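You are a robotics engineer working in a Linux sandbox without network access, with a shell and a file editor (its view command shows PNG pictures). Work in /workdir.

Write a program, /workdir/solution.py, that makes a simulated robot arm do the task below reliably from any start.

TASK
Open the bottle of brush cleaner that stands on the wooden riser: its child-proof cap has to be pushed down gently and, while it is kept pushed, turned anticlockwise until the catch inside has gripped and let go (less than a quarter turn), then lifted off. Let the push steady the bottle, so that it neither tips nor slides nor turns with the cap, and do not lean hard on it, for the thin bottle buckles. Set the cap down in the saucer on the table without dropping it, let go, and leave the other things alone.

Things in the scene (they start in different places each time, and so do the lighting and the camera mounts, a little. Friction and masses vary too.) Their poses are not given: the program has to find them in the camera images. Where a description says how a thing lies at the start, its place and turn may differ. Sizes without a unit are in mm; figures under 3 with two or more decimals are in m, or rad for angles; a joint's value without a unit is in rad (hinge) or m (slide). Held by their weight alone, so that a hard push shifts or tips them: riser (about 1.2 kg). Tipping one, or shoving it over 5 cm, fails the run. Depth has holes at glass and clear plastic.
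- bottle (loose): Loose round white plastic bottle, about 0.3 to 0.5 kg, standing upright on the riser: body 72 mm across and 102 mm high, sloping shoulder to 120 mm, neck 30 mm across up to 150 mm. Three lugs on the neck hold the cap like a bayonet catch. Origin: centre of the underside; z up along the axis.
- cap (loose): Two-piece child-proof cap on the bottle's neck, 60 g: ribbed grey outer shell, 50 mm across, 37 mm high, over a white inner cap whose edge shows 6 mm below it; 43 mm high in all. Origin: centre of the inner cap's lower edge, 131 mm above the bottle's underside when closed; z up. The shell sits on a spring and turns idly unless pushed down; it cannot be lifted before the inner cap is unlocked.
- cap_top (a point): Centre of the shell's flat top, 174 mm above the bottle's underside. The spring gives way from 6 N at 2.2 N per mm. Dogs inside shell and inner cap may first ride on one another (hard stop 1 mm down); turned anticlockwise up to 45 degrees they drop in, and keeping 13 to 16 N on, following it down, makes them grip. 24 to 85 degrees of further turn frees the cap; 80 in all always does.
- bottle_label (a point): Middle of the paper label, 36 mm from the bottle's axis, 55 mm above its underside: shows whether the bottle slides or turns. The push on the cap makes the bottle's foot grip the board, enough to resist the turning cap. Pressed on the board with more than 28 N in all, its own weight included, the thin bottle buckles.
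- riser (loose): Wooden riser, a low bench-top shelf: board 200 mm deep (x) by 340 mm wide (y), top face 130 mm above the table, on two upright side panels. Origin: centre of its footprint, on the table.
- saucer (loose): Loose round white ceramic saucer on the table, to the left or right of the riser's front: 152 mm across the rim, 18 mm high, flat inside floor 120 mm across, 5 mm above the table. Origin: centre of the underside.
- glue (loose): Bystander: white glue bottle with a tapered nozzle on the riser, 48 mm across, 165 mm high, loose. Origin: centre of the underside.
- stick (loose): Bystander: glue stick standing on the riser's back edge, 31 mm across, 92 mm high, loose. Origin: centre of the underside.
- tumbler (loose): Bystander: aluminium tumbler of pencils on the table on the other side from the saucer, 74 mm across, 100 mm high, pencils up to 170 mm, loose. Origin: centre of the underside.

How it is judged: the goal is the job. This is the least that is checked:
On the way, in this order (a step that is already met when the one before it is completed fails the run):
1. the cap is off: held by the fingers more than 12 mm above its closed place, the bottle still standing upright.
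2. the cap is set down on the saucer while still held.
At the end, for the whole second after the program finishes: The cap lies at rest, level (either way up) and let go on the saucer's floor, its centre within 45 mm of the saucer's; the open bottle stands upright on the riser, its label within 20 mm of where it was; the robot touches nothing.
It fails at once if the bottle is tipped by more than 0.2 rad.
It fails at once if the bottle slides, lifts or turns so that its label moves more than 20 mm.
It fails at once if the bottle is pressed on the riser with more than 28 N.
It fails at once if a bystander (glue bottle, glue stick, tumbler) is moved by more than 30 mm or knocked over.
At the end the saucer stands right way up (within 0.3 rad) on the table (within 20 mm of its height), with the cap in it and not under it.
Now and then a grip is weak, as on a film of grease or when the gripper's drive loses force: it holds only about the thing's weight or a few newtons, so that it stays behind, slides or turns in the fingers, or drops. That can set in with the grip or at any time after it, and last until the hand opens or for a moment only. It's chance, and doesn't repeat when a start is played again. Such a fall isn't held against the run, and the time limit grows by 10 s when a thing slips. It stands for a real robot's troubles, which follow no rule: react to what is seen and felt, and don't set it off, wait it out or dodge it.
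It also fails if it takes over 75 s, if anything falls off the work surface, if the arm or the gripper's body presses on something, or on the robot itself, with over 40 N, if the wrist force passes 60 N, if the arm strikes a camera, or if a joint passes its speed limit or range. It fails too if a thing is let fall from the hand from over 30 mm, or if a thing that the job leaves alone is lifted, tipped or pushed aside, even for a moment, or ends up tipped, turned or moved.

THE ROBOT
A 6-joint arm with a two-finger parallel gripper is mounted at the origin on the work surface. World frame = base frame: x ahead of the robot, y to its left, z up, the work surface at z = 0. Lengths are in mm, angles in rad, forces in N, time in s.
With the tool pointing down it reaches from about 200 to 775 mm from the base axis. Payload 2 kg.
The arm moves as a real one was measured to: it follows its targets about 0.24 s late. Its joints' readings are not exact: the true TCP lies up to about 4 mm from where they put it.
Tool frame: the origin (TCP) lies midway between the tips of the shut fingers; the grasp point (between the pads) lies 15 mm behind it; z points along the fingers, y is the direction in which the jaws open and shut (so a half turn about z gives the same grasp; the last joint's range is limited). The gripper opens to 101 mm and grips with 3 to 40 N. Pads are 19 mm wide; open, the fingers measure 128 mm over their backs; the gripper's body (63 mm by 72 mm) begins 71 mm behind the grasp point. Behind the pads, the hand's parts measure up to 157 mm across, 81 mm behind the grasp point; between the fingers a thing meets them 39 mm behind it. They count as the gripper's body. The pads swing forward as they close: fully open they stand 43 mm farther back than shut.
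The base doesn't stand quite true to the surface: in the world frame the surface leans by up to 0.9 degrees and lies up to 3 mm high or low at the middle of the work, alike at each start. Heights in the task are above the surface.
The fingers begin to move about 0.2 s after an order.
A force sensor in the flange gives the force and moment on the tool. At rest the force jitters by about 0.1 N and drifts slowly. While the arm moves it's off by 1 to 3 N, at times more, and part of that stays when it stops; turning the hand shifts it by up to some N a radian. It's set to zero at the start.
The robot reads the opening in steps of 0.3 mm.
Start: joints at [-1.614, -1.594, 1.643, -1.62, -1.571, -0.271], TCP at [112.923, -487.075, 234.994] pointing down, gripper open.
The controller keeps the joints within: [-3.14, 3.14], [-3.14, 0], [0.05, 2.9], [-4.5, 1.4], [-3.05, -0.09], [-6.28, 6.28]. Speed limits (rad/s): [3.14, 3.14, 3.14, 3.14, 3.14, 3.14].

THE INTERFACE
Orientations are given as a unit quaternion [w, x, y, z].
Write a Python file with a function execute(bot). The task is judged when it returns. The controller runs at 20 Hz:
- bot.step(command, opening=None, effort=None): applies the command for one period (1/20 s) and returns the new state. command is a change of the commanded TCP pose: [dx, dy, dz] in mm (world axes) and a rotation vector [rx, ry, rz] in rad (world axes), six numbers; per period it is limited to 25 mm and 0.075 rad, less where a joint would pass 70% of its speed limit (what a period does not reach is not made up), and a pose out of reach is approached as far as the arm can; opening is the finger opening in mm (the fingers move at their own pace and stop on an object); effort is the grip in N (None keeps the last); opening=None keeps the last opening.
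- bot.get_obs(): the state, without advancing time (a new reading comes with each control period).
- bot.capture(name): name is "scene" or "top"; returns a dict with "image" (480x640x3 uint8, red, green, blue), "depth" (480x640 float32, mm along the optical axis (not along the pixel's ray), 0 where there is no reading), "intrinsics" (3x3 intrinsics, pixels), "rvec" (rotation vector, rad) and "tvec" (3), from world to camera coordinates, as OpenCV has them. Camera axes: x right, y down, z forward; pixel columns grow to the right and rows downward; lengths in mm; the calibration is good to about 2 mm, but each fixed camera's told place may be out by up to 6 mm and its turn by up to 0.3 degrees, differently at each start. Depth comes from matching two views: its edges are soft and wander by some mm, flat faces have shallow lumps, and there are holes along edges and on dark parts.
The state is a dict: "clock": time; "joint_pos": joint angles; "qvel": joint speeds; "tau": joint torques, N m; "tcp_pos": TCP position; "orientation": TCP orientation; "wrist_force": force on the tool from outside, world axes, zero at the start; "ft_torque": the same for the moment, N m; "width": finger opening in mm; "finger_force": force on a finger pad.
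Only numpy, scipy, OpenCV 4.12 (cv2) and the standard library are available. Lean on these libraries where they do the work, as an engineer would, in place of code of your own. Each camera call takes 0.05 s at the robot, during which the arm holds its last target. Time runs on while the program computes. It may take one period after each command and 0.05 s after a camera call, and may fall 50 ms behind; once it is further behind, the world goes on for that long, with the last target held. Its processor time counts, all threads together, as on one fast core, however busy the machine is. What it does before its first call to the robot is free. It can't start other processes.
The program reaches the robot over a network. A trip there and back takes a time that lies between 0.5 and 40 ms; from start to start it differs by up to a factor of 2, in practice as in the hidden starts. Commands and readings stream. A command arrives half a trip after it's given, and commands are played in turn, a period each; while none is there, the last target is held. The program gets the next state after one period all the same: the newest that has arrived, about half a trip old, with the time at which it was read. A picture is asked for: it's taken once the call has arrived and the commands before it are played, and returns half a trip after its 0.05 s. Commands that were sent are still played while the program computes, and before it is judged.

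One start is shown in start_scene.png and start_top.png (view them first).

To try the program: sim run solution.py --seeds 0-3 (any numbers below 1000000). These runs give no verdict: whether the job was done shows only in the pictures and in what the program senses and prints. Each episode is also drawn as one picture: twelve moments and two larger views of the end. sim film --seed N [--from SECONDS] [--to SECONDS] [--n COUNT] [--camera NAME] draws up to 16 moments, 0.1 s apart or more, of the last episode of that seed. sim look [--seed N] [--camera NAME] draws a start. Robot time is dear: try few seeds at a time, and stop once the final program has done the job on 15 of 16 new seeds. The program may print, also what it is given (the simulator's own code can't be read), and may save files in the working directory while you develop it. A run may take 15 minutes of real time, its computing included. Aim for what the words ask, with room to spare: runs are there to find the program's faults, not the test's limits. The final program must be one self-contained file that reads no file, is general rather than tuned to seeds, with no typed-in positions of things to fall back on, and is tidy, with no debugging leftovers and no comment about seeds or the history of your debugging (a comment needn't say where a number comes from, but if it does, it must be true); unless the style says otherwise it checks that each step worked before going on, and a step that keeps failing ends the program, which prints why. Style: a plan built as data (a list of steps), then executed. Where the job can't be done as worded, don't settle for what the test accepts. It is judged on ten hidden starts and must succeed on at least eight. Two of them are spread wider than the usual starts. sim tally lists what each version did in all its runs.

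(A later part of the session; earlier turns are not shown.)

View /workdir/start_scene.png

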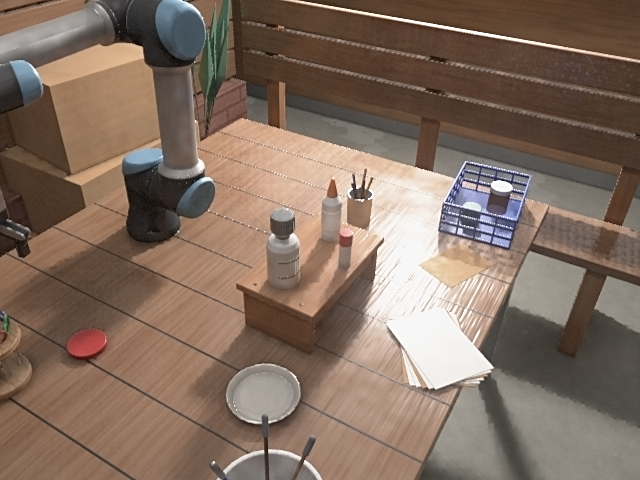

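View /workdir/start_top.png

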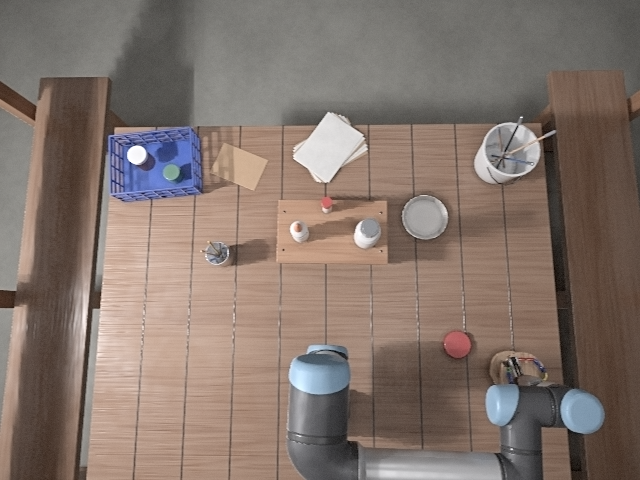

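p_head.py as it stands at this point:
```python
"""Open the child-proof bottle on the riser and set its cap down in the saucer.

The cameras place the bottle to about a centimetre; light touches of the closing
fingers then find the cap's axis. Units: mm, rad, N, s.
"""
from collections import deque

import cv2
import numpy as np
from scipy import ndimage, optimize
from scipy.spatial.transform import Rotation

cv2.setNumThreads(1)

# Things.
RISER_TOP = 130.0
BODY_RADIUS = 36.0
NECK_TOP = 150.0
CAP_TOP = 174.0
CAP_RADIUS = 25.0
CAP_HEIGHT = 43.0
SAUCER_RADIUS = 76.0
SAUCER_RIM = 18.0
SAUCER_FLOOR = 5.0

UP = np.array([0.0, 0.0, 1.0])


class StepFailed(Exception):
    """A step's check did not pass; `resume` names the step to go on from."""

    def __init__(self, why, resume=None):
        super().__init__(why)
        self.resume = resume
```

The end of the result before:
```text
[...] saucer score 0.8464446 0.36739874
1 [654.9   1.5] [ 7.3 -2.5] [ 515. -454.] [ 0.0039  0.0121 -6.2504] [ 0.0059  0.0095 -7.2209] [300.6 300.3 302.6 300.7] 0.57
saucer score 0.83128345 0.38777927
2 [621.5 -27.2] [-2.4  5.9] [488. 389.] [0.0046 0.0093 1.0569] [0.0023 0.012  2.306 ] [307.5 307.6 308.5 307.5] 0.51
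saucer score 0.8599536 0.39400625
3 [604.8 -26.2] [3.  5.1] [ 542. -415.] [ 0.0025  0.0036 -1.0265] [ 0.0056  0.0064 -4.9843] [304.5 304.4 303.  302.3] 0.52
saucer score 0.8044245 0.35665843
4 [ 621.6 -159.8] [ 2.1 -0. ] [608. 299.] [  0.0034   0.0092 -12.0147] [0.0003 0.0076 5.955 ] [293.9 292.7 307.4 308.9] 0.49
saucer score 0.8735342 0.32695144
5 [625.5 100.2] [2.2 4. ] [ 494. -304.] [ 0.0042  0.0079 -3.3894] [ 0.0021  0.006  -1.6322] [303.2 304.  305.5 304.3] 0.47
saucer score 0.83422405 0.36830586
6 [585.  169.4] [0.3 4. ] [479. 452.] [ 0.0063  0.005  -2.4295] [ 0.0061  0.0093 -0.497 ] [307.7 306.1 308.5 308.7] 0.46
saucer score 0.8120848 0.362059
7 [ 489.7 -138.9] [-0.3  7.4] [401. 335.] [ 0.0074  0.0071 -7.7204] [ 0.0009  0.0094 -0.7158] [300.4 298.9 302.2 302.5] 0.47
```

```bash
cd /workdir; cat > p_arm.py <<'E'

# ---------------------------------------------------------------- moving

DT = 0.05


class Arm:
    """Keeps the commanded pose and the latest state."""

    def __init__(self, bot):
        self.bot = bot
        self.state = bot.get_obs()
        self.pos, self.rot = self.measured()
        self.log = []; self.tag = ""  #DBG

    def measured(self):
        return (np.array(self.state["tcp_pos"], float),
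                Rotation.from_quat(np.roll(self.state["orientation"], -1)))

    def step(self, shift=(0, 0, 0), turn=(0, 0, 0), opening=None, effort=None):
        self.pos = self.pos + shift
        self.rot = Rotation.from_rotvec(turn) * self.rot
        self.state = self.bot.step(np.r_[shift, turn].astype(float), opening, effort)
        s = self.state; self.log.append((self.tag, np.r_[s["clock"], self.pos, s["tcp_pos"], s["wrist_force"], s["ft_torque"], s["width"], s["finger_force"], s["joint_pos"][5]]))  #DBG
        return self.state

    def hold(self, seconds, opening=None, effort=None):
        """Stand still; returns the mean force over that time."""
        return np.mean([self.step(opening=opening, effort=effort)["wrist_force"]
                        for _ in range(round(seconds / DT))], 0)

    def move(self, pos, rot=None, speed=250.0, spin=1.2):
        """Smooth move, along an arc about the base so that it keeps within reach."""
        start, goal = (np.array([np.hypot(*p[:2]), np.arctan2(p[1], p[0]), p[2]])
                       for p in (self.pos, pos))
        change = goal - start
        length = np.linalg.norm(change * [1, max(start[0], goal[0]), 1])
        turn = np.zeros(3) if rot is None else (rot * self.rot.inv()).as_rotvec()
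        seconds = max(1.5 * length / speed, 1.5 * np.linalg.norm(turn) / spin,
                      np.sqrt(length / 120), 0.2)
        t = np.linspace(0, 1, int(np.ceil(seconds / DT)) + 1)
        share = t * t * (3 - 2 * t)
        for s, ds in zip(share[1:], np.diff(share)):
            r, a, z = start + s * change
            self.step(np.array([r * np.cos(a), r * np.sin(a), z]) - self.pos, ds * turn)

E
cat > e1.py <<'E'
import pickle
def execute(bot):
    a=Arm(bot)
    T=View(bot,'top');S=View(bot,'scene')
    r=find_riser(T);c=find_closed_cap(T,r);f=fit_body(S,c);c=(c+f)/2
    tb=(T.table+S.table)/2; n=np.r_[-tb[:2],1];n/=np.linalg.norm(n)
    top=np.r_[c,tb@np.r_[c,1]+304]
    R=Rotation.from_rotvec(np.cross(UP,n))*Rotation.from_rotvec(UP*1.4)*a.rot
    a.tag='go';a.move(np.r_[a.pos[:2],340]);a.move(top+UP*25,R,speed=400)
    a.hold(.1,80,3);a.move(top-35*n);a.hold(.8)
    for k in range(2):
        a.tag='probe%d'%k
        f0=a.hold(.4);y=a.rot.apply([0,1,0]);w=80
        while w>45:
            w-=.6;s=a.step(opening=w,effort=3)
            if abs((s['wrist_force']-f0)@y)>.45 or s['finger_force']>1.5:break
        off=np.sign((s['wrist_force']-f0)@y)*(s['width']-50)/2;print(off)
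        a.hold(.6,80)
        a.tag='rot';a.move(a.pos+off*y,Rotation.from_rotvec(-n*np.pi/2*(1-k))*a.rot);a.hold(.6)
    a.tag='grip';f0=a.hold(.4);a.hold(1,55,10);a.hold(1,40,10);a.hold(.8,40,40)
    a.tag='push'
    for i in range(200):
        s=a.step(-n*.04)
        if (s['wrist_force']-f0)@n>9:break
    a.hold(1)
    a.tag='turn'
    for i in range(160):
        e=14-(a.state['wrist_force']-f0)@n
        a.step(-n*np.clip(e*.008,-.1,.1),n*np.radians(80/120)*(30<=i<150))
    a.tag='lift';a.move(a.pos+n*12,speed=10);a.hold(.8)
    pickle.dump(a.log,open('data/log_%d.pkl'%c[0],'wb'))
E
cat p_head.py p_vis.py p_arm.py e1.py > x.py; sim run x.py --seeds 0-1; ls data pics
cat > pl.py <<'E'
import pickle,sys,numpy as np,cv2
def plot(fn,W=1800):
    L=pickle.load(open(fn,'rb'));L=[l for l in L if not any(l[0].startswith(k) for k in SKIP)];A=np.array([l[1] for l in L]);t=A[:,0]
    ser=[('Fxy',A[:,7:9]),('Fz',A[:,9:10]),('Mxy',A[:,10:12]),('Mz',A[:,12:13]),('z cmd/meas',A[:,[3,6]]),('xy',A[:,4:6]-A[0,4:6]),('width',A[:,13:14]),('ff',A[:,14:15]),('q6',np.degrees(A[:,15:16]))]
    out=[];X=60+(t-t[0])/(t[-1]-t[0])*(W-70);H=140
    for nm,Y in ser:
        im=np.full((H,W,3),255,'u1');lo,hi=Y.min(),Y.max()+1e-6
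        for g in np.linspace(lo,hi,5):
            y=int(H-8-(g-lo)/(hi-lo)*(H-20));cv2.line(im,(60,y),(W,y),(225,)*3);cv2.putText(im,'%.2f'%g,(0,y+3),0,.4,(0,0,0))
        for i in range(len(L)):
            if i==0 or L[i][0]!=L[i-1][0]:
                cv2.line(im,(int(X[i]),0),(int(X[i]),H),(150,)*3)
                if nm=='q6':cv2.putText(im,'%s %.1f'%(L[i][0][:9],t[i]),(int(X[i]),40+i%5*18),0,.45,(0,0,0))
        for j in range(Y.shape[1]):cv2.polylines(im,[np.c_[X,H-8-(Y[:,j]-lo)/(hi-lo)*(H-20)].astype('i4')],0,[(0,0,220),(220,0,0)][j])
        cv2.putText(im,nm,(70,14),0,.5,(0,100,0));im[-1]=0;out.append(im)
    return np.vstack(out)
SKIP=sys.argv[3:] or ['go']
cv2.imwrite(sys.argv[2],plot(sys.argv[1]))
E
i=0;for f in data/log_*; do python3 pl.py $f l$i.png; i=$((i+1)); done
```

View /workdir/l0.png

View /workdir/l1.png

```text
seed 0: ran (35.33 s)
  peaks (forces smoothed over 0.04 s; joint_speed as a share of its limit): {'wrist_N': 13.98, 'joint_speed': 0.37}
  printed:
    -0.9499999999999957
    -1.8499999999999979
seed 1: ran (35.36 s)
  peaks (forces smoothed over 0.04 s; joint_speed as a share of its limit): {'wrist_N': 14.76, 'joint_speed': 0.36}
  printed:
    4.099999999999998
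    -2.8999999999999986
seed 0 drawn, picture: /workdir/pics/film_10_0.png
seed 1 drawn, picture: /workdir/pics/film_10_1.png
2 run
data:
log_635.pkl
log_658.pkl
seed0.pkl
seed1.pkl
seed2.pkl
seed3.pkl
seed4.pkl
seed5.pkl
seed6.pkl
seed7.pkl

pics:
film_10_0.png
film_10_1.png
```

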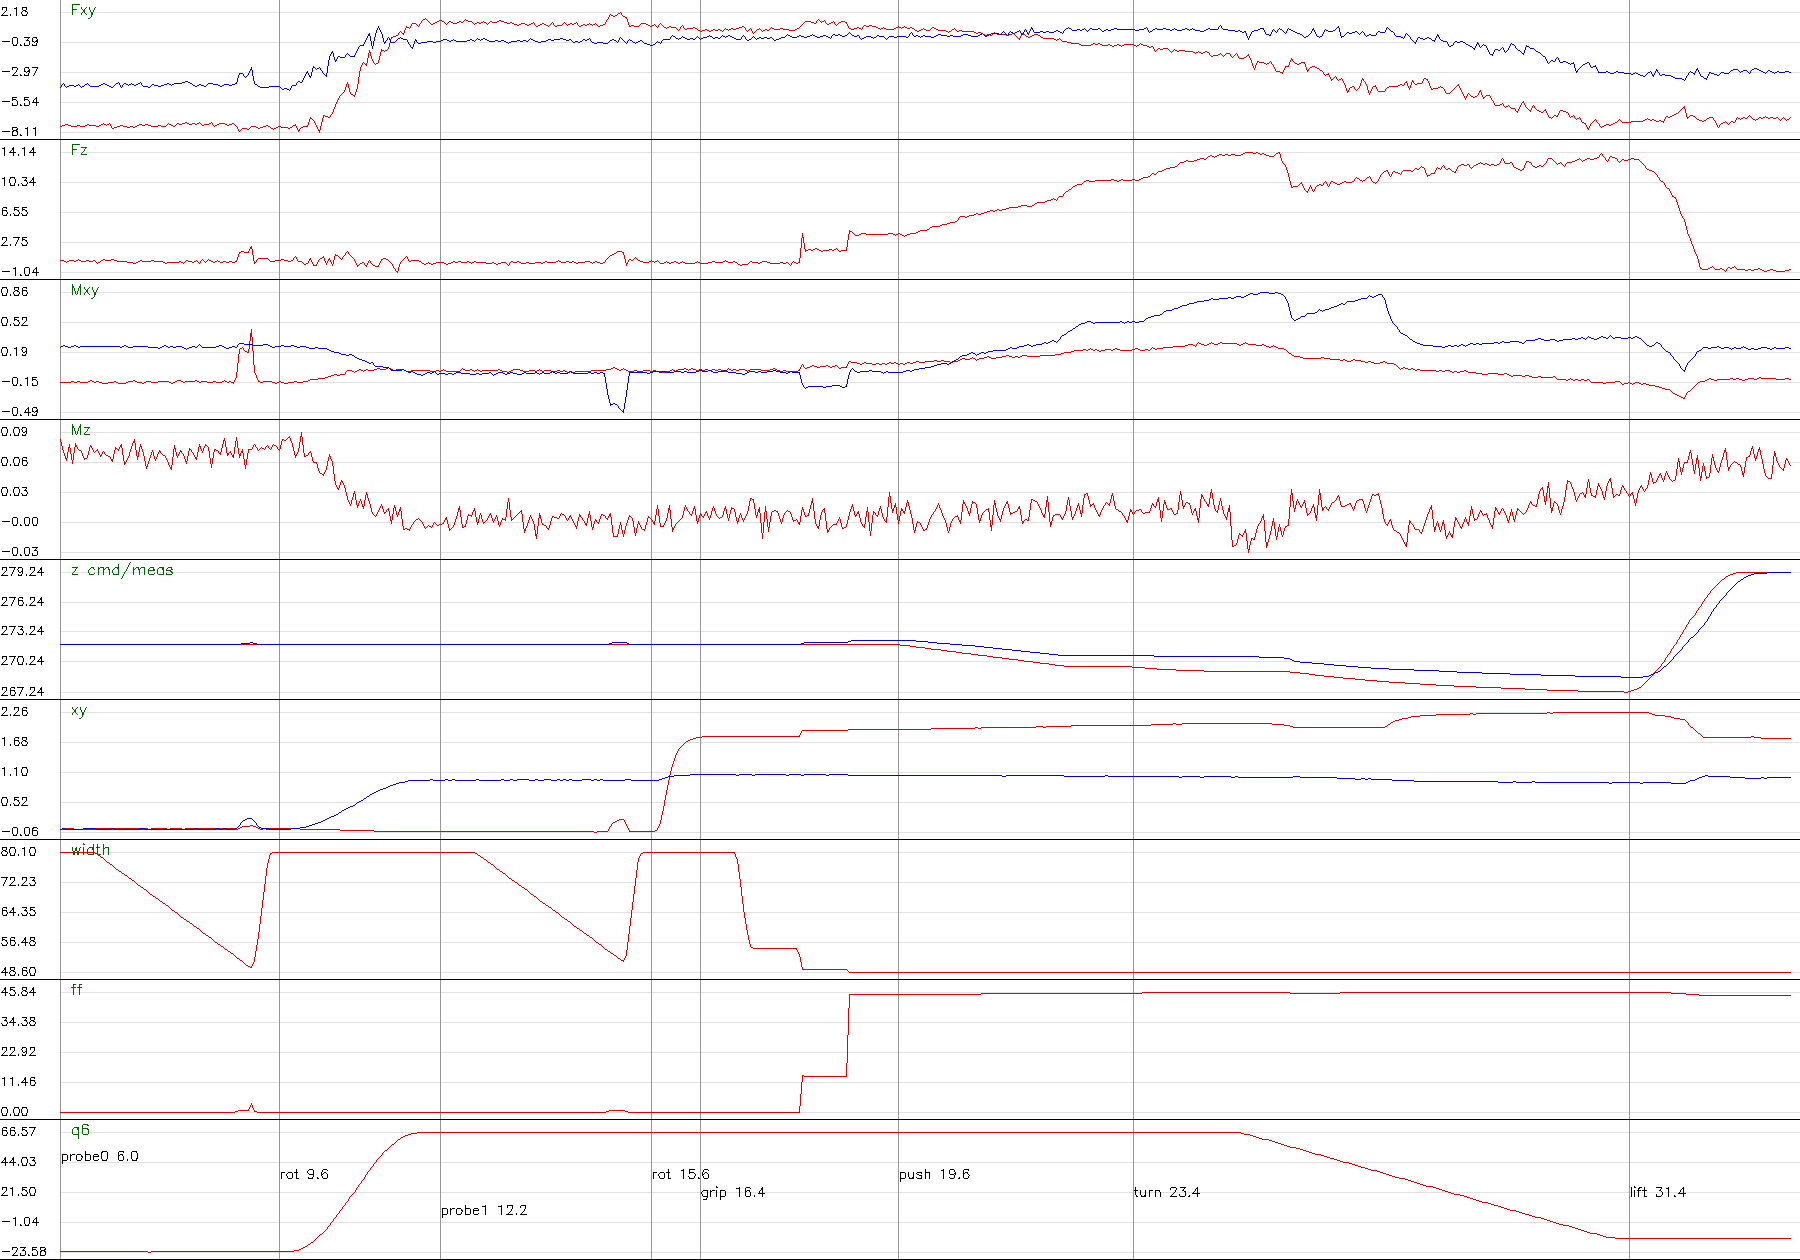

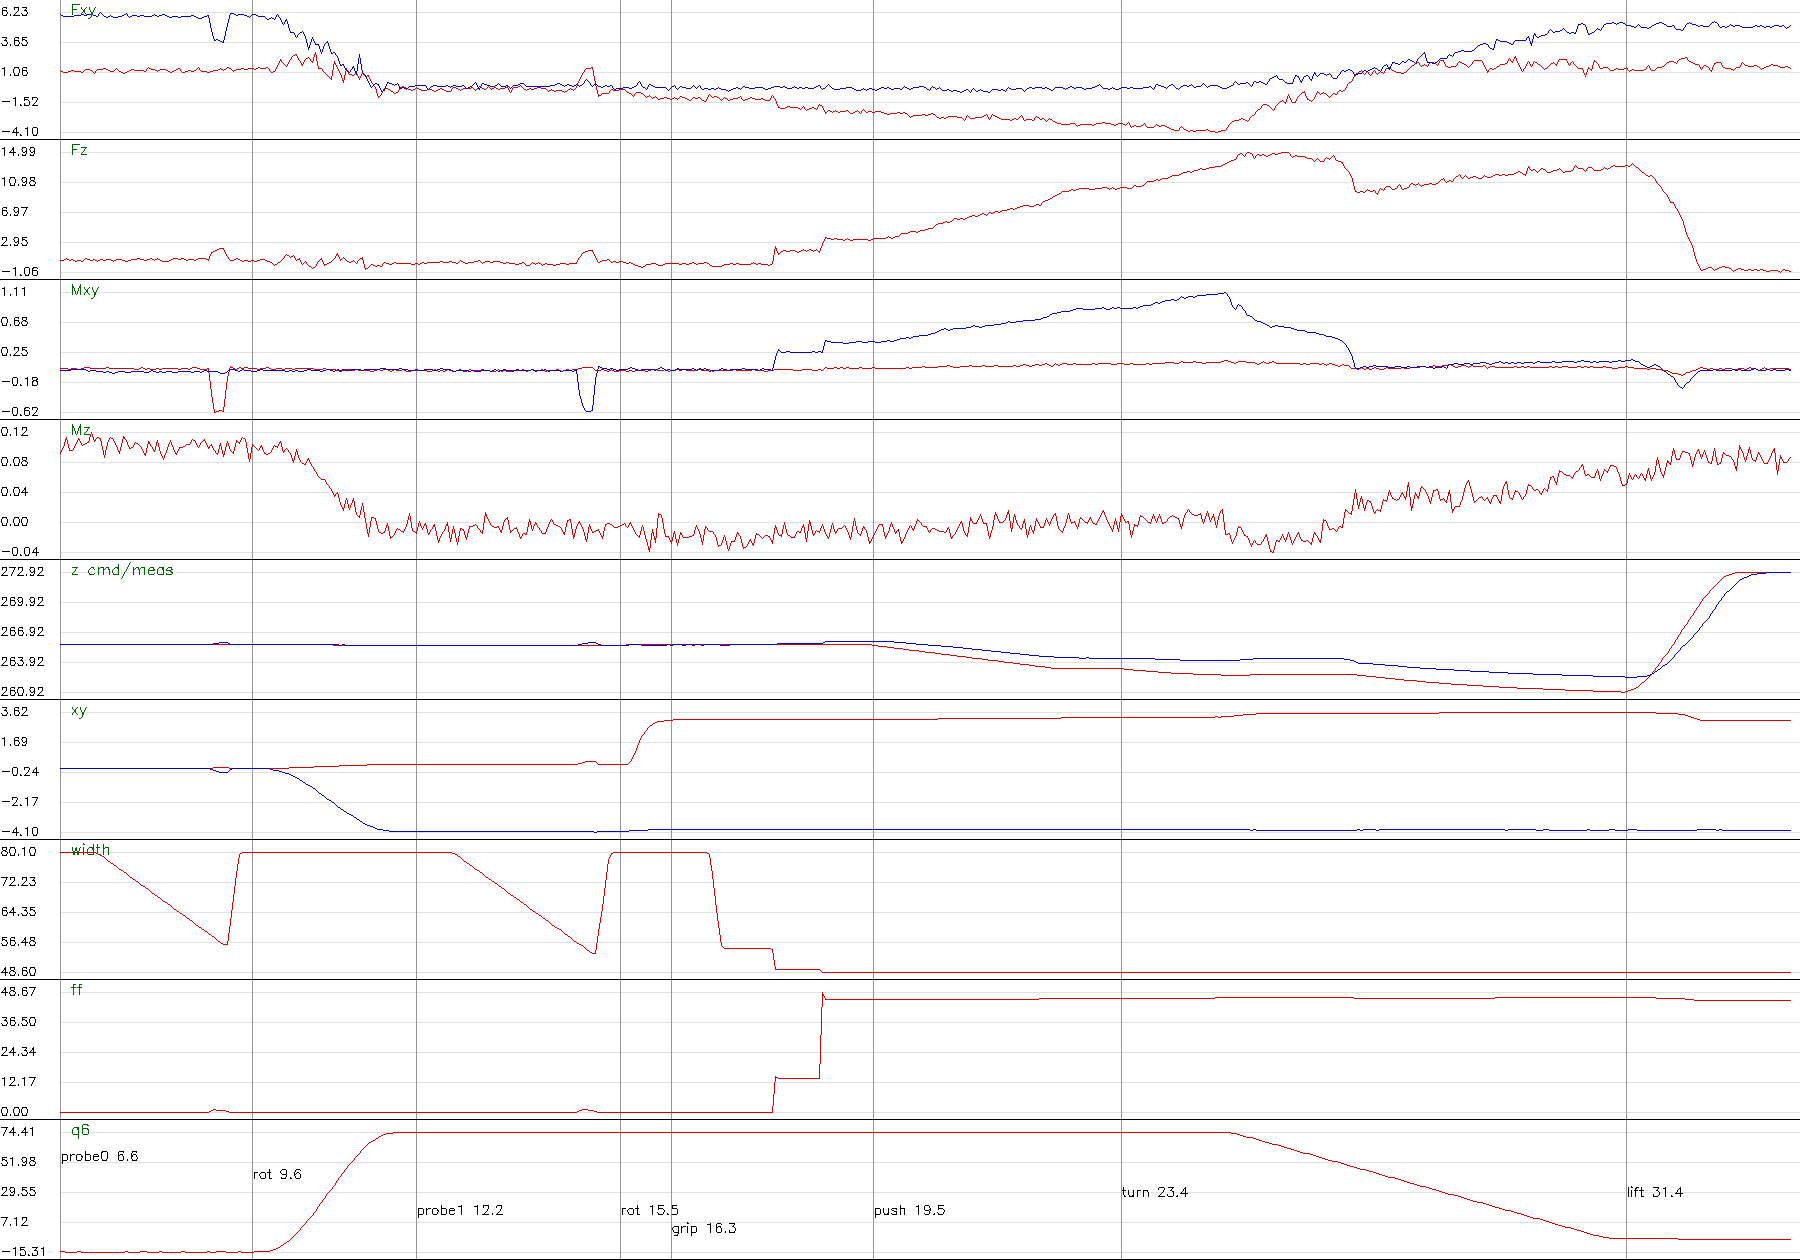

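```bash
cd /workdir; python3 - <<'E'
import pickle,numpy as np,glob
for f in glob.glob('data/log_*'):
    L=pickle.load(open(f,'rb'));A=np.array([l[1] for l in L]);T=[l[0] for l in L]
    for i in [T.index('probe1')+5,T.index('grip')+5,T.index('push'),T.index('turn'),T.index('lift'),len(T)-1]: print(T[i],(A[i,4:7]-A[i,1:4]).round(3),A[i-4:i,9].mean().round(2))
    i=T.index('rot');print(A[i-8:i+10][:,[0,10,11,13,14]].round(2))
E
sed -i '/saucer score/d' p_vis.py
sed -i 's/s\["joint_pos"\]\[5\]\]/s["joint_pos"][5], s["tau"]]/' p_arm.py
python3 - <<'E'
s=open('/workdir/p_arm.py').read()
s=s.replace('''returns the mean force over that time."""
        return np.mean([self.step(opening=opening, effort=effort)["wrist_force"]
                        for _ in range(round(seconds / DT))], 0)
''','''returns the mean force and moment over that time."""
        return np.mean([self.step(opening=opening, effort=effort)
                        for _ in range(round(seconds / DT))], 0)
''')
s=s.replace('''effort=None):
        self.pos = self.pos + shift''','''effort=None):
        """One period; returns the force and moment at the wrist."""
        self.pos = self.pos + shift''')
s=s.replace('''        return self.state
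''','''        if self.holding and self.state["width"] < LOST_WIDTH:
            self.holding = False
            raise StepFailed("the cap slipped out of the fingers", "search")
        return np.r_[self.state["wrist_force"], self.state["ft_torque"]]
''')
s=s.replace('''self.measured()
''','''self.measured()
        self.holding = False
''',1).replace('DT = 0.05\n\n\n','')
s+='''    def settle(self):
        """Let the lagging arm arrive, and check that it has."""
        self.hold(0.5)
        pos, rot = self.measured()
        if np.linalg.norm(pos - self.pos) > 3 or (rot * self.rot.inv()).magnitude() > 0.03:
            self.pos, self.rot = pos, rot
            raise StepFailed("the arm did not reach its target")

'''
open('/workdir/p_arm.py','w').write(s)
s=open('/workdir/p_head.py').read()
s=s.replace('''UP = np''','''# Hand.
DT = 0.05
WIDE = 80.0             # opening that passes the cap with the cameras' error to spare
SQUEEZE = 30.0          # opening ordered to grip the cap
LOST_WIDTH = 37.0       # narrower than this, the fingers are empty
GRIP = 40.0
GRIP_DEPTH = 35.0       # TCP below the cap's top
TOUCH_MOMENT = 0.07     # N m at the wrist that tell a pad has met the cap

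# Opening the cap.
PUSH = 14.5
PUSH_TRAVEL = 10.0      # more than spring and arm give under the push
UNLOCK_TURN = np.radians(80)
EXTRA_TURN = np.radians(40)
TURN_RATE = np.radians(22)
BOTTLE_PULL = 2.2       # between the weights of the cap and of the lightest bottle

UP = np''').replace('''`resume` names the step to go on from."""

    def __init__(self, why, resume=None):
        super().__init__(why)
        self.resume = resume''','''`remedy` names the plan to go on with."""

    def __init__(self, why, remedy=None):
        super().__init__(why)
        self.remedy = remedy''').replace('import deque','import Counter, deque')
open('/workdir/p_head.py','w').write(s)
E
cat > p_job.py <<'E'

# Boxes round the fingers, their links and the body: (middle along tool z, half sizes).
HAND_BOXES = [(-32, (12, 56, 28)), (-92, (20, 79, 38)), (-210, (42, 42, 124))]


def clearance(obstacles, pos, rot):
    """Distance from the hand at a pose to the nearest few obstacle points."""
    local = rot.inv().apply(obstacles - pos)
    gaps = np.min([np.linalg.norm(np.maximum(np.abs(local - UP * z) - half, 0), axis=1)
                   for z, half in HAND_BOXES], 0)
    return np.partition(gaps, 3)[3]


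def about(axis, angle):
    return Rotation.from_rotvec(axis * angle)


# ---------------------------------------------------------------- the steps

class Job:
    """What is known so far, and the steps that plans are made of."""

    def __init__(self, bot):
        self.bot = bot
        self.arm = Arm(bot)
        self.home, self.home_rot = self.arm.pos, self.arm.rot
        self.turn_left = UNLOCK_TURN

    def on_table(self, xy, height):
        return np.r_[xy[:2], self.table @ np.r_[xy[:2], 1] + height]

    def rise(self):
        """Go up until hand and cap pass over everything on the riser."""
        self.arm.move(self.on_table(self.arm.pos, TRAVEL_HEIGHT))

    def survey(self):
        self.views = {name: View(self.bot, name) for name in ("top", "scene")}
        top, scene = self.views.values()
        self.table = (top.table + scene.table) / 2
        self.normal = np.r_[-self.table[:2], 1] / np.linalg.norm(np.r_[self.table[:2], 1])
        self.level = Rotation.from_rotvec(np.cross(UP, self.normal)) * self.home_rot
        self.riser = find_riser(top)
        self.saucer = find_saucer(top)
        self.bottle = find_closed_cap(top, self.riser)
        body = fit_body(scene, self.bottle)
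        if body is not None and np.linalg.norm(body - self.bottle) < 25:
            self.bottle = (self.bottle + body) / 2
        self.cap_top = self.on_table(self.bottle, RISER_TOP + CAP_TOP)
        self.obstacles = top.points[top.valid & (top.height > 35) & (top.height < 320)][::2]

    def reach(self):
        """Bring the open fingers round the cap, a quarter turn on from the grip."""
        self.rise()
        self.arm.move(self.on_table(self.cap_top, TRAVEL_HEIGHT),
                      about(self.normal, np.pi / 2) * self.level, speed=500)
        self.arm.hold(DT, WIDE, 3)
        self.arm.move(self.cap_top - GRIP_DEPTH * self.normal, speed=100)
        self.arm.settle()

    def feel(self):
        """Close slowly until one pad meets the cap; returns the way to its middle."""
        arm = self.arm
        rest = arm.hold(0.25)
        jaws = arm.rot.apply([0, 1, 0])
        lever = np.cross(-self.normal, jaws)
        for opening in np.arange(WIDE - 4, LOST_WIDTH, -0.6):
            moment = (arm.step(opening=opening, effort=3) - rest)[3:] @ lever
            if abs(moment) > TOUCH_MOMENT or arm.state["finger_force"] > 2:
                offset = np.sign(moment) * max(arm.state["width"] / 2 - CAP_RADIUS, 0)
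                arm.hold(0.3, WIDE)
                print("  feel %.1f" % offset)  #DBG
                return offset * jaws
        raise StepFailed("the fingers found no cap", "search")

    def centre(self):
        """Feel for the cap's axis in two directions."""
        arm = self.arm
        self.turn_drift = arm.hold(0.2)
        arm.move(arm.pos + self.feel(), self.level, spin=1.3)
        arm.settle()
        self.turn_drift = (self.turn_drift - arm.hold(0.2)) / (np.pi / 2)
        arm.move(arm.pos + self.feel())
        arm.settle()
        self.grip_pos = arm.pos

    def turned(self):
        return (self.arm.measured()[1] * self.level.inv()).as_rotvec() @ self.normal

    def load(self, wrench):
        """A reading less the sensor's offset, which shifts as the hand turns."""
        return wrench - self.zero - self.turn_drift * self.turned()

    def tare(self):
        self.zero = self.arm.hold(0.3) - self.turn_drift * self.turned()

    def grip(self):
        arm = self.arm
        arm.hold(0.35, 2 * CAP_RADIUS + 6, 5)
        arm.hold(0.4, SQUEEZE, 5)
        arm.hold(0.4, SQUEEZE, GRIP)
        if not LOST_WIDTH < arm.state["width"] < 2 * CAP_RADIUS + 6:
            raise StepFailed("the fingers did not close on the cap", "search")
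        arm.holding = True

    def push_and_turn(self):
        """Keep the push on, give way sideways, and turn only while the push is right."""
        arm = self.arm
        load = self.load(arm.step())
        push, rate, finished = load[2], 0.0, 0
        for _ in range(round(14 / DT)):
            push += 0.5 * (load[:3] @ self.normal - push)
            lack = PUSH - push
            down = np.clip(0.012 * lack + 0.04 * max(lack - 1.2, 0), -0.2, 0.12)
            aside = np.clip(0.04 * np.cross(self.normal, load[3:]), -0.05, 0.05)
            rate = min(rate + 0.25, np.clip(2.2 - abs(lack), 0, 1))
            turn = min(rate * TURN_RATE * DT, self.turn_left)
            self.turn_left -= turn
            load = self.load(arm.step(aside - down * self.normal, turn * self.normal))
            if (self.grip_pos - arm.pos) @ self.normal > PUSH_TRAVEL:
                raise StepFailed("the fingers slid down the cap", "regrip")
            finished += self.turn_left <= 0
            if finished > 8:
                return
        raise StepFailed("the push could not be kept on", "regrip")

    def loosen(self):
        """Let go of the cap on the bottle, ready to take a fresh grip."""
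        self.arm.holding = False
        self.arm.hold(0.6, WIDE)
        self.arm.move(np.r_[self.arm.pos[:2], self.grip_pos[2]])
        self.arm.settle()

    def try_lift(self):
        """Lift a few millimetres and weigh what hangs in the hand."""
        arm = self.arm
        seat = np.r_[arm.pos[:2], self.grip_pos[2]]
        arm.move(seat + 5 * self.normal, speed=14)
        arm.hold(0.4)
        pull = -self.load(arm.hold(0.3))[2]
        print("  pull %.2f sag %.3f" % (pull, arm.pos[2] - arm.state["tcp_pos"][2]))  #DBG
        if pull > BOTTLE_PULL:
            arm.move(seat, speed=8)
            self.turn_left = EXTRA_TURN
            raise StepFailed("the cap is still locked", "regrip")

    def lift(self):
        self.arm.move(self.arm.pos + 25 * self.normal, speed=45)
        self.rise()

    def carry(self):
        """Bring the cap over the saucer, the hand turned clear of what stands near."""
        arm = self.arm
        self.rest_pos = self.on_table(self.saucer, SAUCER_FLOOR + CAP_HEIGHT - GRIP_DEPTH)
        turns = sorted(np.radians(np.arange(-90, 91, 15)), key=abs)
        rot = max((about(self.normal, a) * arm.rot for a in turns),
                  key=lambda r: min(clearance(self.obstacles, self.rest_pos, r), 50))
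        arm.move(self.on_table(self.saucer, TRAVEL_HEIGHT), rot, speed=350)
        arm.move(self.rest_pos + 32 * UP, speed=300)
        arm.settle()

    def set_down(self):
        """Lower until the saucer is felt, allowing for a cap that hangs lower than gripped."""
        arm = self.arm
        recent = deque([arm.hold(0.2)[2]] * 12, maxlen=12)
        while arm.pos[2] > self.rest_pos[2] - 14:
            speed = 14 if arm.pos[2] > self.rest_pos[2] + 8 else 5
            recent.append(arm.step(-UP * speed * DT)[2])
            free = np.median(recent)
            if recent[-1] - free > 1.5:
                touch = arm.measured()[0][2]
                arm.step(UP * (touch - 0.4 - arm.pos[2]))
                arm.hold(0.4)
                f = arm.hold(0.15)[2] - free
                print("  down %.1f f %.1f" % (touch - self.rest_pos[2], f))  #DBG
                if f > 1.2:
                    return
        raise StepFailed("the saucer was not felt")

    def let_go(self):
        arm = self.arm
        arm.holding = False
        arm.hold(0.3, 2 * CAP_RADIUS + 4, 5)
        arm.hold(0.5, WIDE)
        if arm.state["width"] < 2 * CAP_RADIUS + 10:
            raise StepFailed("the fingers did not open")

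    def stand_back(self):
        self.arm.holding = False
        self.arm.hold(DT, WIDE)
        self.rise()
        self.arm.move(self.on_table(self.home, TRAVEL_HEIGHT), self.level, speed=650)
        self.arm.settle()

    def inspect(self):
        self.final = {n: [self.bot.capture(n) for _ in range(4)] for n in self.views}  #DBG


TRAVEL_HEIGHT = 325.0
PUT_DOWN = [Job.carry, Job.set_down, Job.let_go, Job.stand_back, Job.inspect]
OPEN = [Job.tare, Job.grip, Job.push_and_turn, Job.try_lift, Job.lift]
PLAN = [Job.survey, Job.reach, Job.centre, *OPEN, *PUT_DOWN]
REMEDIES = {
    "regrip": [Job.loosen, *OPEN, *PUT_DOWN],
    "search": [Job.stand_back, Job.inspect],
}
TRIES = 4

E
cat > p_main.py <<'E'

def execute(bot):
    job = Job(bot)
    global JOB; JOB = job  #DBG
    steps, failures = deque(PLAN), Counter()
    while steps:
        step = steps.popleft()
        job.arm.tag = step.__name__  #DBG
        try:
            step(job)
        except StepFailed as failure:
            failures[step] += 1
            print(f"{step.__name__}: {failure}")
            print("  at %.1f" % job.arm.state["clock"])  #DBG
            if failures[step] >= TRIES:
                print(f"Giving up: {step.__name__} failed {TRIES} times.")
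                return
            steps = deque(REMEDIES[failure.remedy] if failure.remedy else [step, *steps])
    print("Done: the bottle is open and its cap lies in the saucer.")
E
cat > p_dbg.py <<'E'

_ex = execute
def execute(bot):
    import pickle
    shots = []
    class B:
        step = staticmethod(bot.step); get_obs = staticmethod(bot.get_obs)
        def capture(s, n):
            c = bot.capture(n); shots.append((n, c)); return c
    try: _ex(B())
    finally:
        L = JOB.arm.log; A = np.array([l[1] for l in L]); T = np.array([l[0] for l in L])
        tag = '%d' % abs(shots[0][1]['tvec'][0] * 1000)
        m = (T == 'push_and_turn') & (np.abs(np.gradient(A[:, 15])) > .004)
        if m.any(): print('  tag', tag, 'push pct', np.percentile(A[m, 9] - JOB.zero[2], [0, 20, 50, 100]).round(1), 'bottle', JOB.bottle.round(), 'saucer', JOB.saucer)
        pickle.dump(L, open('data/log_%s.pkl' % tag, 'wb')); pickle.dump(shots, open('data/shots_%s.pkl' % tag, 'wb'))
E
cat > mk.sh <<'E'
cat p_head.py p_vis.py p_arm.py p_job.py p_main.py > core.py
cat core.py p_dbg.py > dev.py
grep -v '#DBG' core.py > solution.py
E
rm data/log_*; sh mk.sh; sim run dev.py --seeds 2-9
```

```text
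probe1 [0.002 0.001 0.001] 0.1
grip [-0.001  0.003  0.003] 0.15
push [ 0.131 -0.016  0.437] 3.71
turn [ 0.209 -0.054  1.124] 10.57
lift [ 0.458 -0.209  1.459] 13.13
lift [-0.025  0.008 -0.074] -0.93
[[ 9.200e+00 -3.000e-02  2.500e-01  5.160e+01  1.300e-01]
 [ 9.250e+00 -1.400e-01  2.600e-01  5.790e+01  0.000e+00]
 [ 9.300e+00 -1.600e-01  2.600e-01  6.420e+01  0.000e+00]
 [ 9.350e+00 -1.400e-01  2.700e-01  7.050e+01  0.000e+00]
 [ 9.400e+00 -1.500e-01  2.700e-01  7.680e+01  0.000e+00]
 [ 9.450e+00 -1.500e-01  2.500e-01  7.980e+01  0.000e+00]
 [ 9.500e+00 -1.600e-01  2.400e-01  8.010e+01  0.000e+00]
 [ 9.550e+00 -1.700e-01  2.500e-01  8.010e+01  0.000e+00]
 [ 9.600e+00 -1.400e-01  2.500e-01  8.010e+01  0.000e+00]
 [ 9.650e+00 -1.600e-01  2.600e-01  8.010e+01  0.000e+00]
 [ 9.700e+00 -1.600e-01  2.500e-01  8.010e+01  0.000e+00]
 [ 9.750e+00 -1.600e-01  2.500e-01  8.010e+01  0.000e+00]
 [ 9.800e+00 -1.600e-01  2.600e-01  8.010e+01  0.000e+00]
 [ 9.850e+00 -1.500e-01  2.500e-01  8.010e+01  0.000e+00]
 [ 9.900e+00 -1.500e-01  2.400e-01  8.010e+01  0.000e+00]
 [ 9.950e+00 -1.500e-01  2.500e-01  8.010e+01  0.000e+00]
 [ 1.000e+01 -1.500e-01  2.400e-01  8.010e+01  0.000e+00]
 [ 1.005e+01 -1.400e-01  2.400e-01  8.010e+01  0.000e+00]]
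probe1 [-0.001  0.     0.001] 0.09
grip [-0.003  0.002 -0.001] 0.05
push [ 0.011 -0.018  0.401] 3.26
turn [ 0.106 -0.047  1.074] 10.07
lift [ 0.465 -0.105  1.471] 13.1
lift [-0.024  0.007 -0.072] -0.9
[[ 9.220e+00 -1.200e-01 -4.000e-02  5.580e+01  1.100e-01]
 [ 9.270e+00  4.000e-02 -0.000e+00  6.150e+01  0.000e+00]
 [ 9.320e+00  1.000e-02  0.000e+00  6.780e+01  0.000e+00]
 [ 9.370e+00  0.000e+00 -1.000e-02  7.410e+01  0.000e+00]
 [ 9.420e+00  3.000e-02 -3.000e-02  7.950e+01  0.000e+00]
 [ 9.470e+00  1.000e-02  0.000e+00  8.010e+01  0.000e+00]
 [ 9.520e+00  2.000e-02 -2.000e-02  8.010e+01  0.000e+00]
 [ 9.570e+00  1.000e-02 -2.000e-02  8.010e+01  0.000e+00]
 [ 9.620e+00  1.000e-02 -3.000e-02  8.010e+01  0.000e+00]
 [ 9.670e+00  2.000e-02 -3.000e-02  8.010e+01  0.000e+00]
 [ 9.720e+00  0.000e+00 -2.000e-02  8.010e+01  0.000e+00]
 [ 9.770e+00  0.000e+00 -1.000e-02  8.010e+01  0.000e+00]
 [ 9.820e+00  2.000e-02 -1.000e-02  8.010e+01  0.000e+00]
 [ 9.870e+00  2.000e-02 -1.000e-02  8.010e+01  0.000e+00]
 [ 9.920e+00  0.000e+00 -2.000e-02  8.010e+01  0.000e+00]
 [ 9.970e+00  0.000e+00 -1.000e-02  8.010e+01  0.000e+00]
 [ 1.002e+01  0.000e+00 -2.000e-02  8.010e+01  0.000e+00]
 [ 1.007e+01  1.000e-02 -2.000e-02  8.010e+01  0.000e+00]]
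seed 2: ran (43.53 s, 0.06 s of it while the program computed)
  peaks (forces smoothed over 0.04 s; joint_speed as a share of its limit): {'wrist_N': 14.27, 'joint_speed': 0.39}
  printed:
      feel 2.3
      feel -2.6
      pull 1.06 sag 0.072
      down -1.9 f 4.1
    stand_back: the arm did not reach its target
      at 40.4
    Done: the bottle is open and its cap lies in the saucer.
      tag 14564 push pct [13.2 14.  14.5 15.6] bottle [621. -24.] saucer [488. 389.]
seed 3: ran (41.12 s)
  peaks (forces smoothed over 0.04 s; joint_speed as a share of its limit): {'wrist_N': 16.51, 'joint_speed': 0.39}
  printed:
      feel -1.4
      feel -4.4
      pull 1.27 sag 0.070
      down -1.7 f 3.4
    Done: the bottle is open and its cap lies in the saucer.
      tag 28503 push pct [ 9.1 13.9 14.4 16.8] bottle [606. -24.] saucer [ 542. -415.]
seed 4: ran (41.64 s)
  peaks (forces smoothed over 0.04 s; joint_speed as a share of its limit): {'wrist_N': 14.17, 'joint_speed': 0.39}
  printed:
      feel 1.4
      feel -5.3
      pull 1.40 sag 0.076
      down -1.0 f 4.3
    Done: the bottle is open and its cap lies in the saucer.
      tag 8536 push pct [13.1 14.  14.2 14.9] bottle [ 622. -160.] saucer [608. 299.]
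seed 5: ran (41.43 s, 0.07 s of it while the program computed)
  peaks (forces smoothed over 0.04 s; joint_speed as a share of its limit): {'wrist_N': 14.28, 'joint_speed': 0.39}
  printed:
      feel -1.5
      feel -3.6
      pull 1.13 sag 0.073
      down -1.4 f 3.9
    Done: the bottle is open and its cap lies in the saucer.
      tag 21664 push pct [13.4 14.1 14.4 15.6] bottle [627. 102.] saucer [ 494. -304.]
seed 6: ran (43.01 s, 0.06 s of it while the program computed)
  peaks (forces smoothed over 0.04 s; joint_speed as a share of its limit): {'wrist_N': 14.24, 'joint_speed': 0.39}
  printed:
      feel -2.0
      feel -5.3
      pull 1.12 sag 0.073
      down -0.2 f 4.7
    stand_back: the arm did not reach its target
      at 39.9
    Done: the bottle is open and its cap lies in the saucer.
      tag 36543 push pct [13.4 14.1 14.5 15.6] bottle [585. 171.] saucer [479. 452.]
seed 7: ran (43.05 s, 0.08 s of it while the program computed)
  peaks (forces smoothed over 0.04 s; joint_speed as a share of its limit): {'wrist_N': 17.13, 'joint_speed': 0.39}
  printed:
      feel 2.6
      feel -2.0
      pull 2.11 sag 0.062
      down -1.2 f 6.5
    stand_back: the arm did not reach its target
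      at 40.1
    Done: the bottle is open and its cap lies in the saucer.
      tag 11191 push pct [ 9.  13.9 14.6 17.1] bottle [ 490. -135.] saucer [401. 335.]
seed 8: ran (43.38 s, 0.07 s of it while the program computed)
  peaks (forces smoothed over 0.04 s; joint_speed as a share of its limit): {'wrist_N': 17.41, 'joint_speed': 0.39}
  printed:
      feel -2.9
      feel -0.0
      pull 1.37 sag 0.069
      down -0.1 f 6.2
    stand_back: the arm did not reach its target
      at 40.4
    Done: the bottle is open and its cap lies in the saucer.
      tag 26145 push pct [ 8.6 13.7 14.3 17.7] bottle [538.  80.] saucer [440. 338.]
seed 9: ran (43.75 s, 0.08 s of it while the program computed)
  peaks (forces smoothed over 0.04 s; joint_speed as a share of its limit): {'wrist_N': 14.38, 'joint_speed': 0.46}
  printed:
      feel 1.2
      feel -0.6
      pull 1.57 sag 0.051
      down -1.1 f 5.6
    stand_back: the arm did not reach its target
      at 40.7
    Done: the bottle is open and its cap lies in the saucer.
      tag 8750 push pct [13.1 13.6 14.2 15.4] bottle [540. 196.] saucer [473. 368.]
seed 2 drawn, picture: /workdir/pics/film_18_2.png
seed 3 drawn, picture: /workdir/pics/film_18_3.png
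seed 4 drawn, picture: /workdir/pics/film_18_4.png
seed 5 drawn, picture: /workdir/pics/film_18_5.png
seed 6 drawn, picture: /workdir/pics/film_18_6.png
seed 7 drawn, picture: /workdir/pics/film_18_7.png
seed 8 drawn, picture: /workdir/pics/film_18_8.png
seed 9 drawn, picture: /workdir/pics/film_18_9.png
8 run
```

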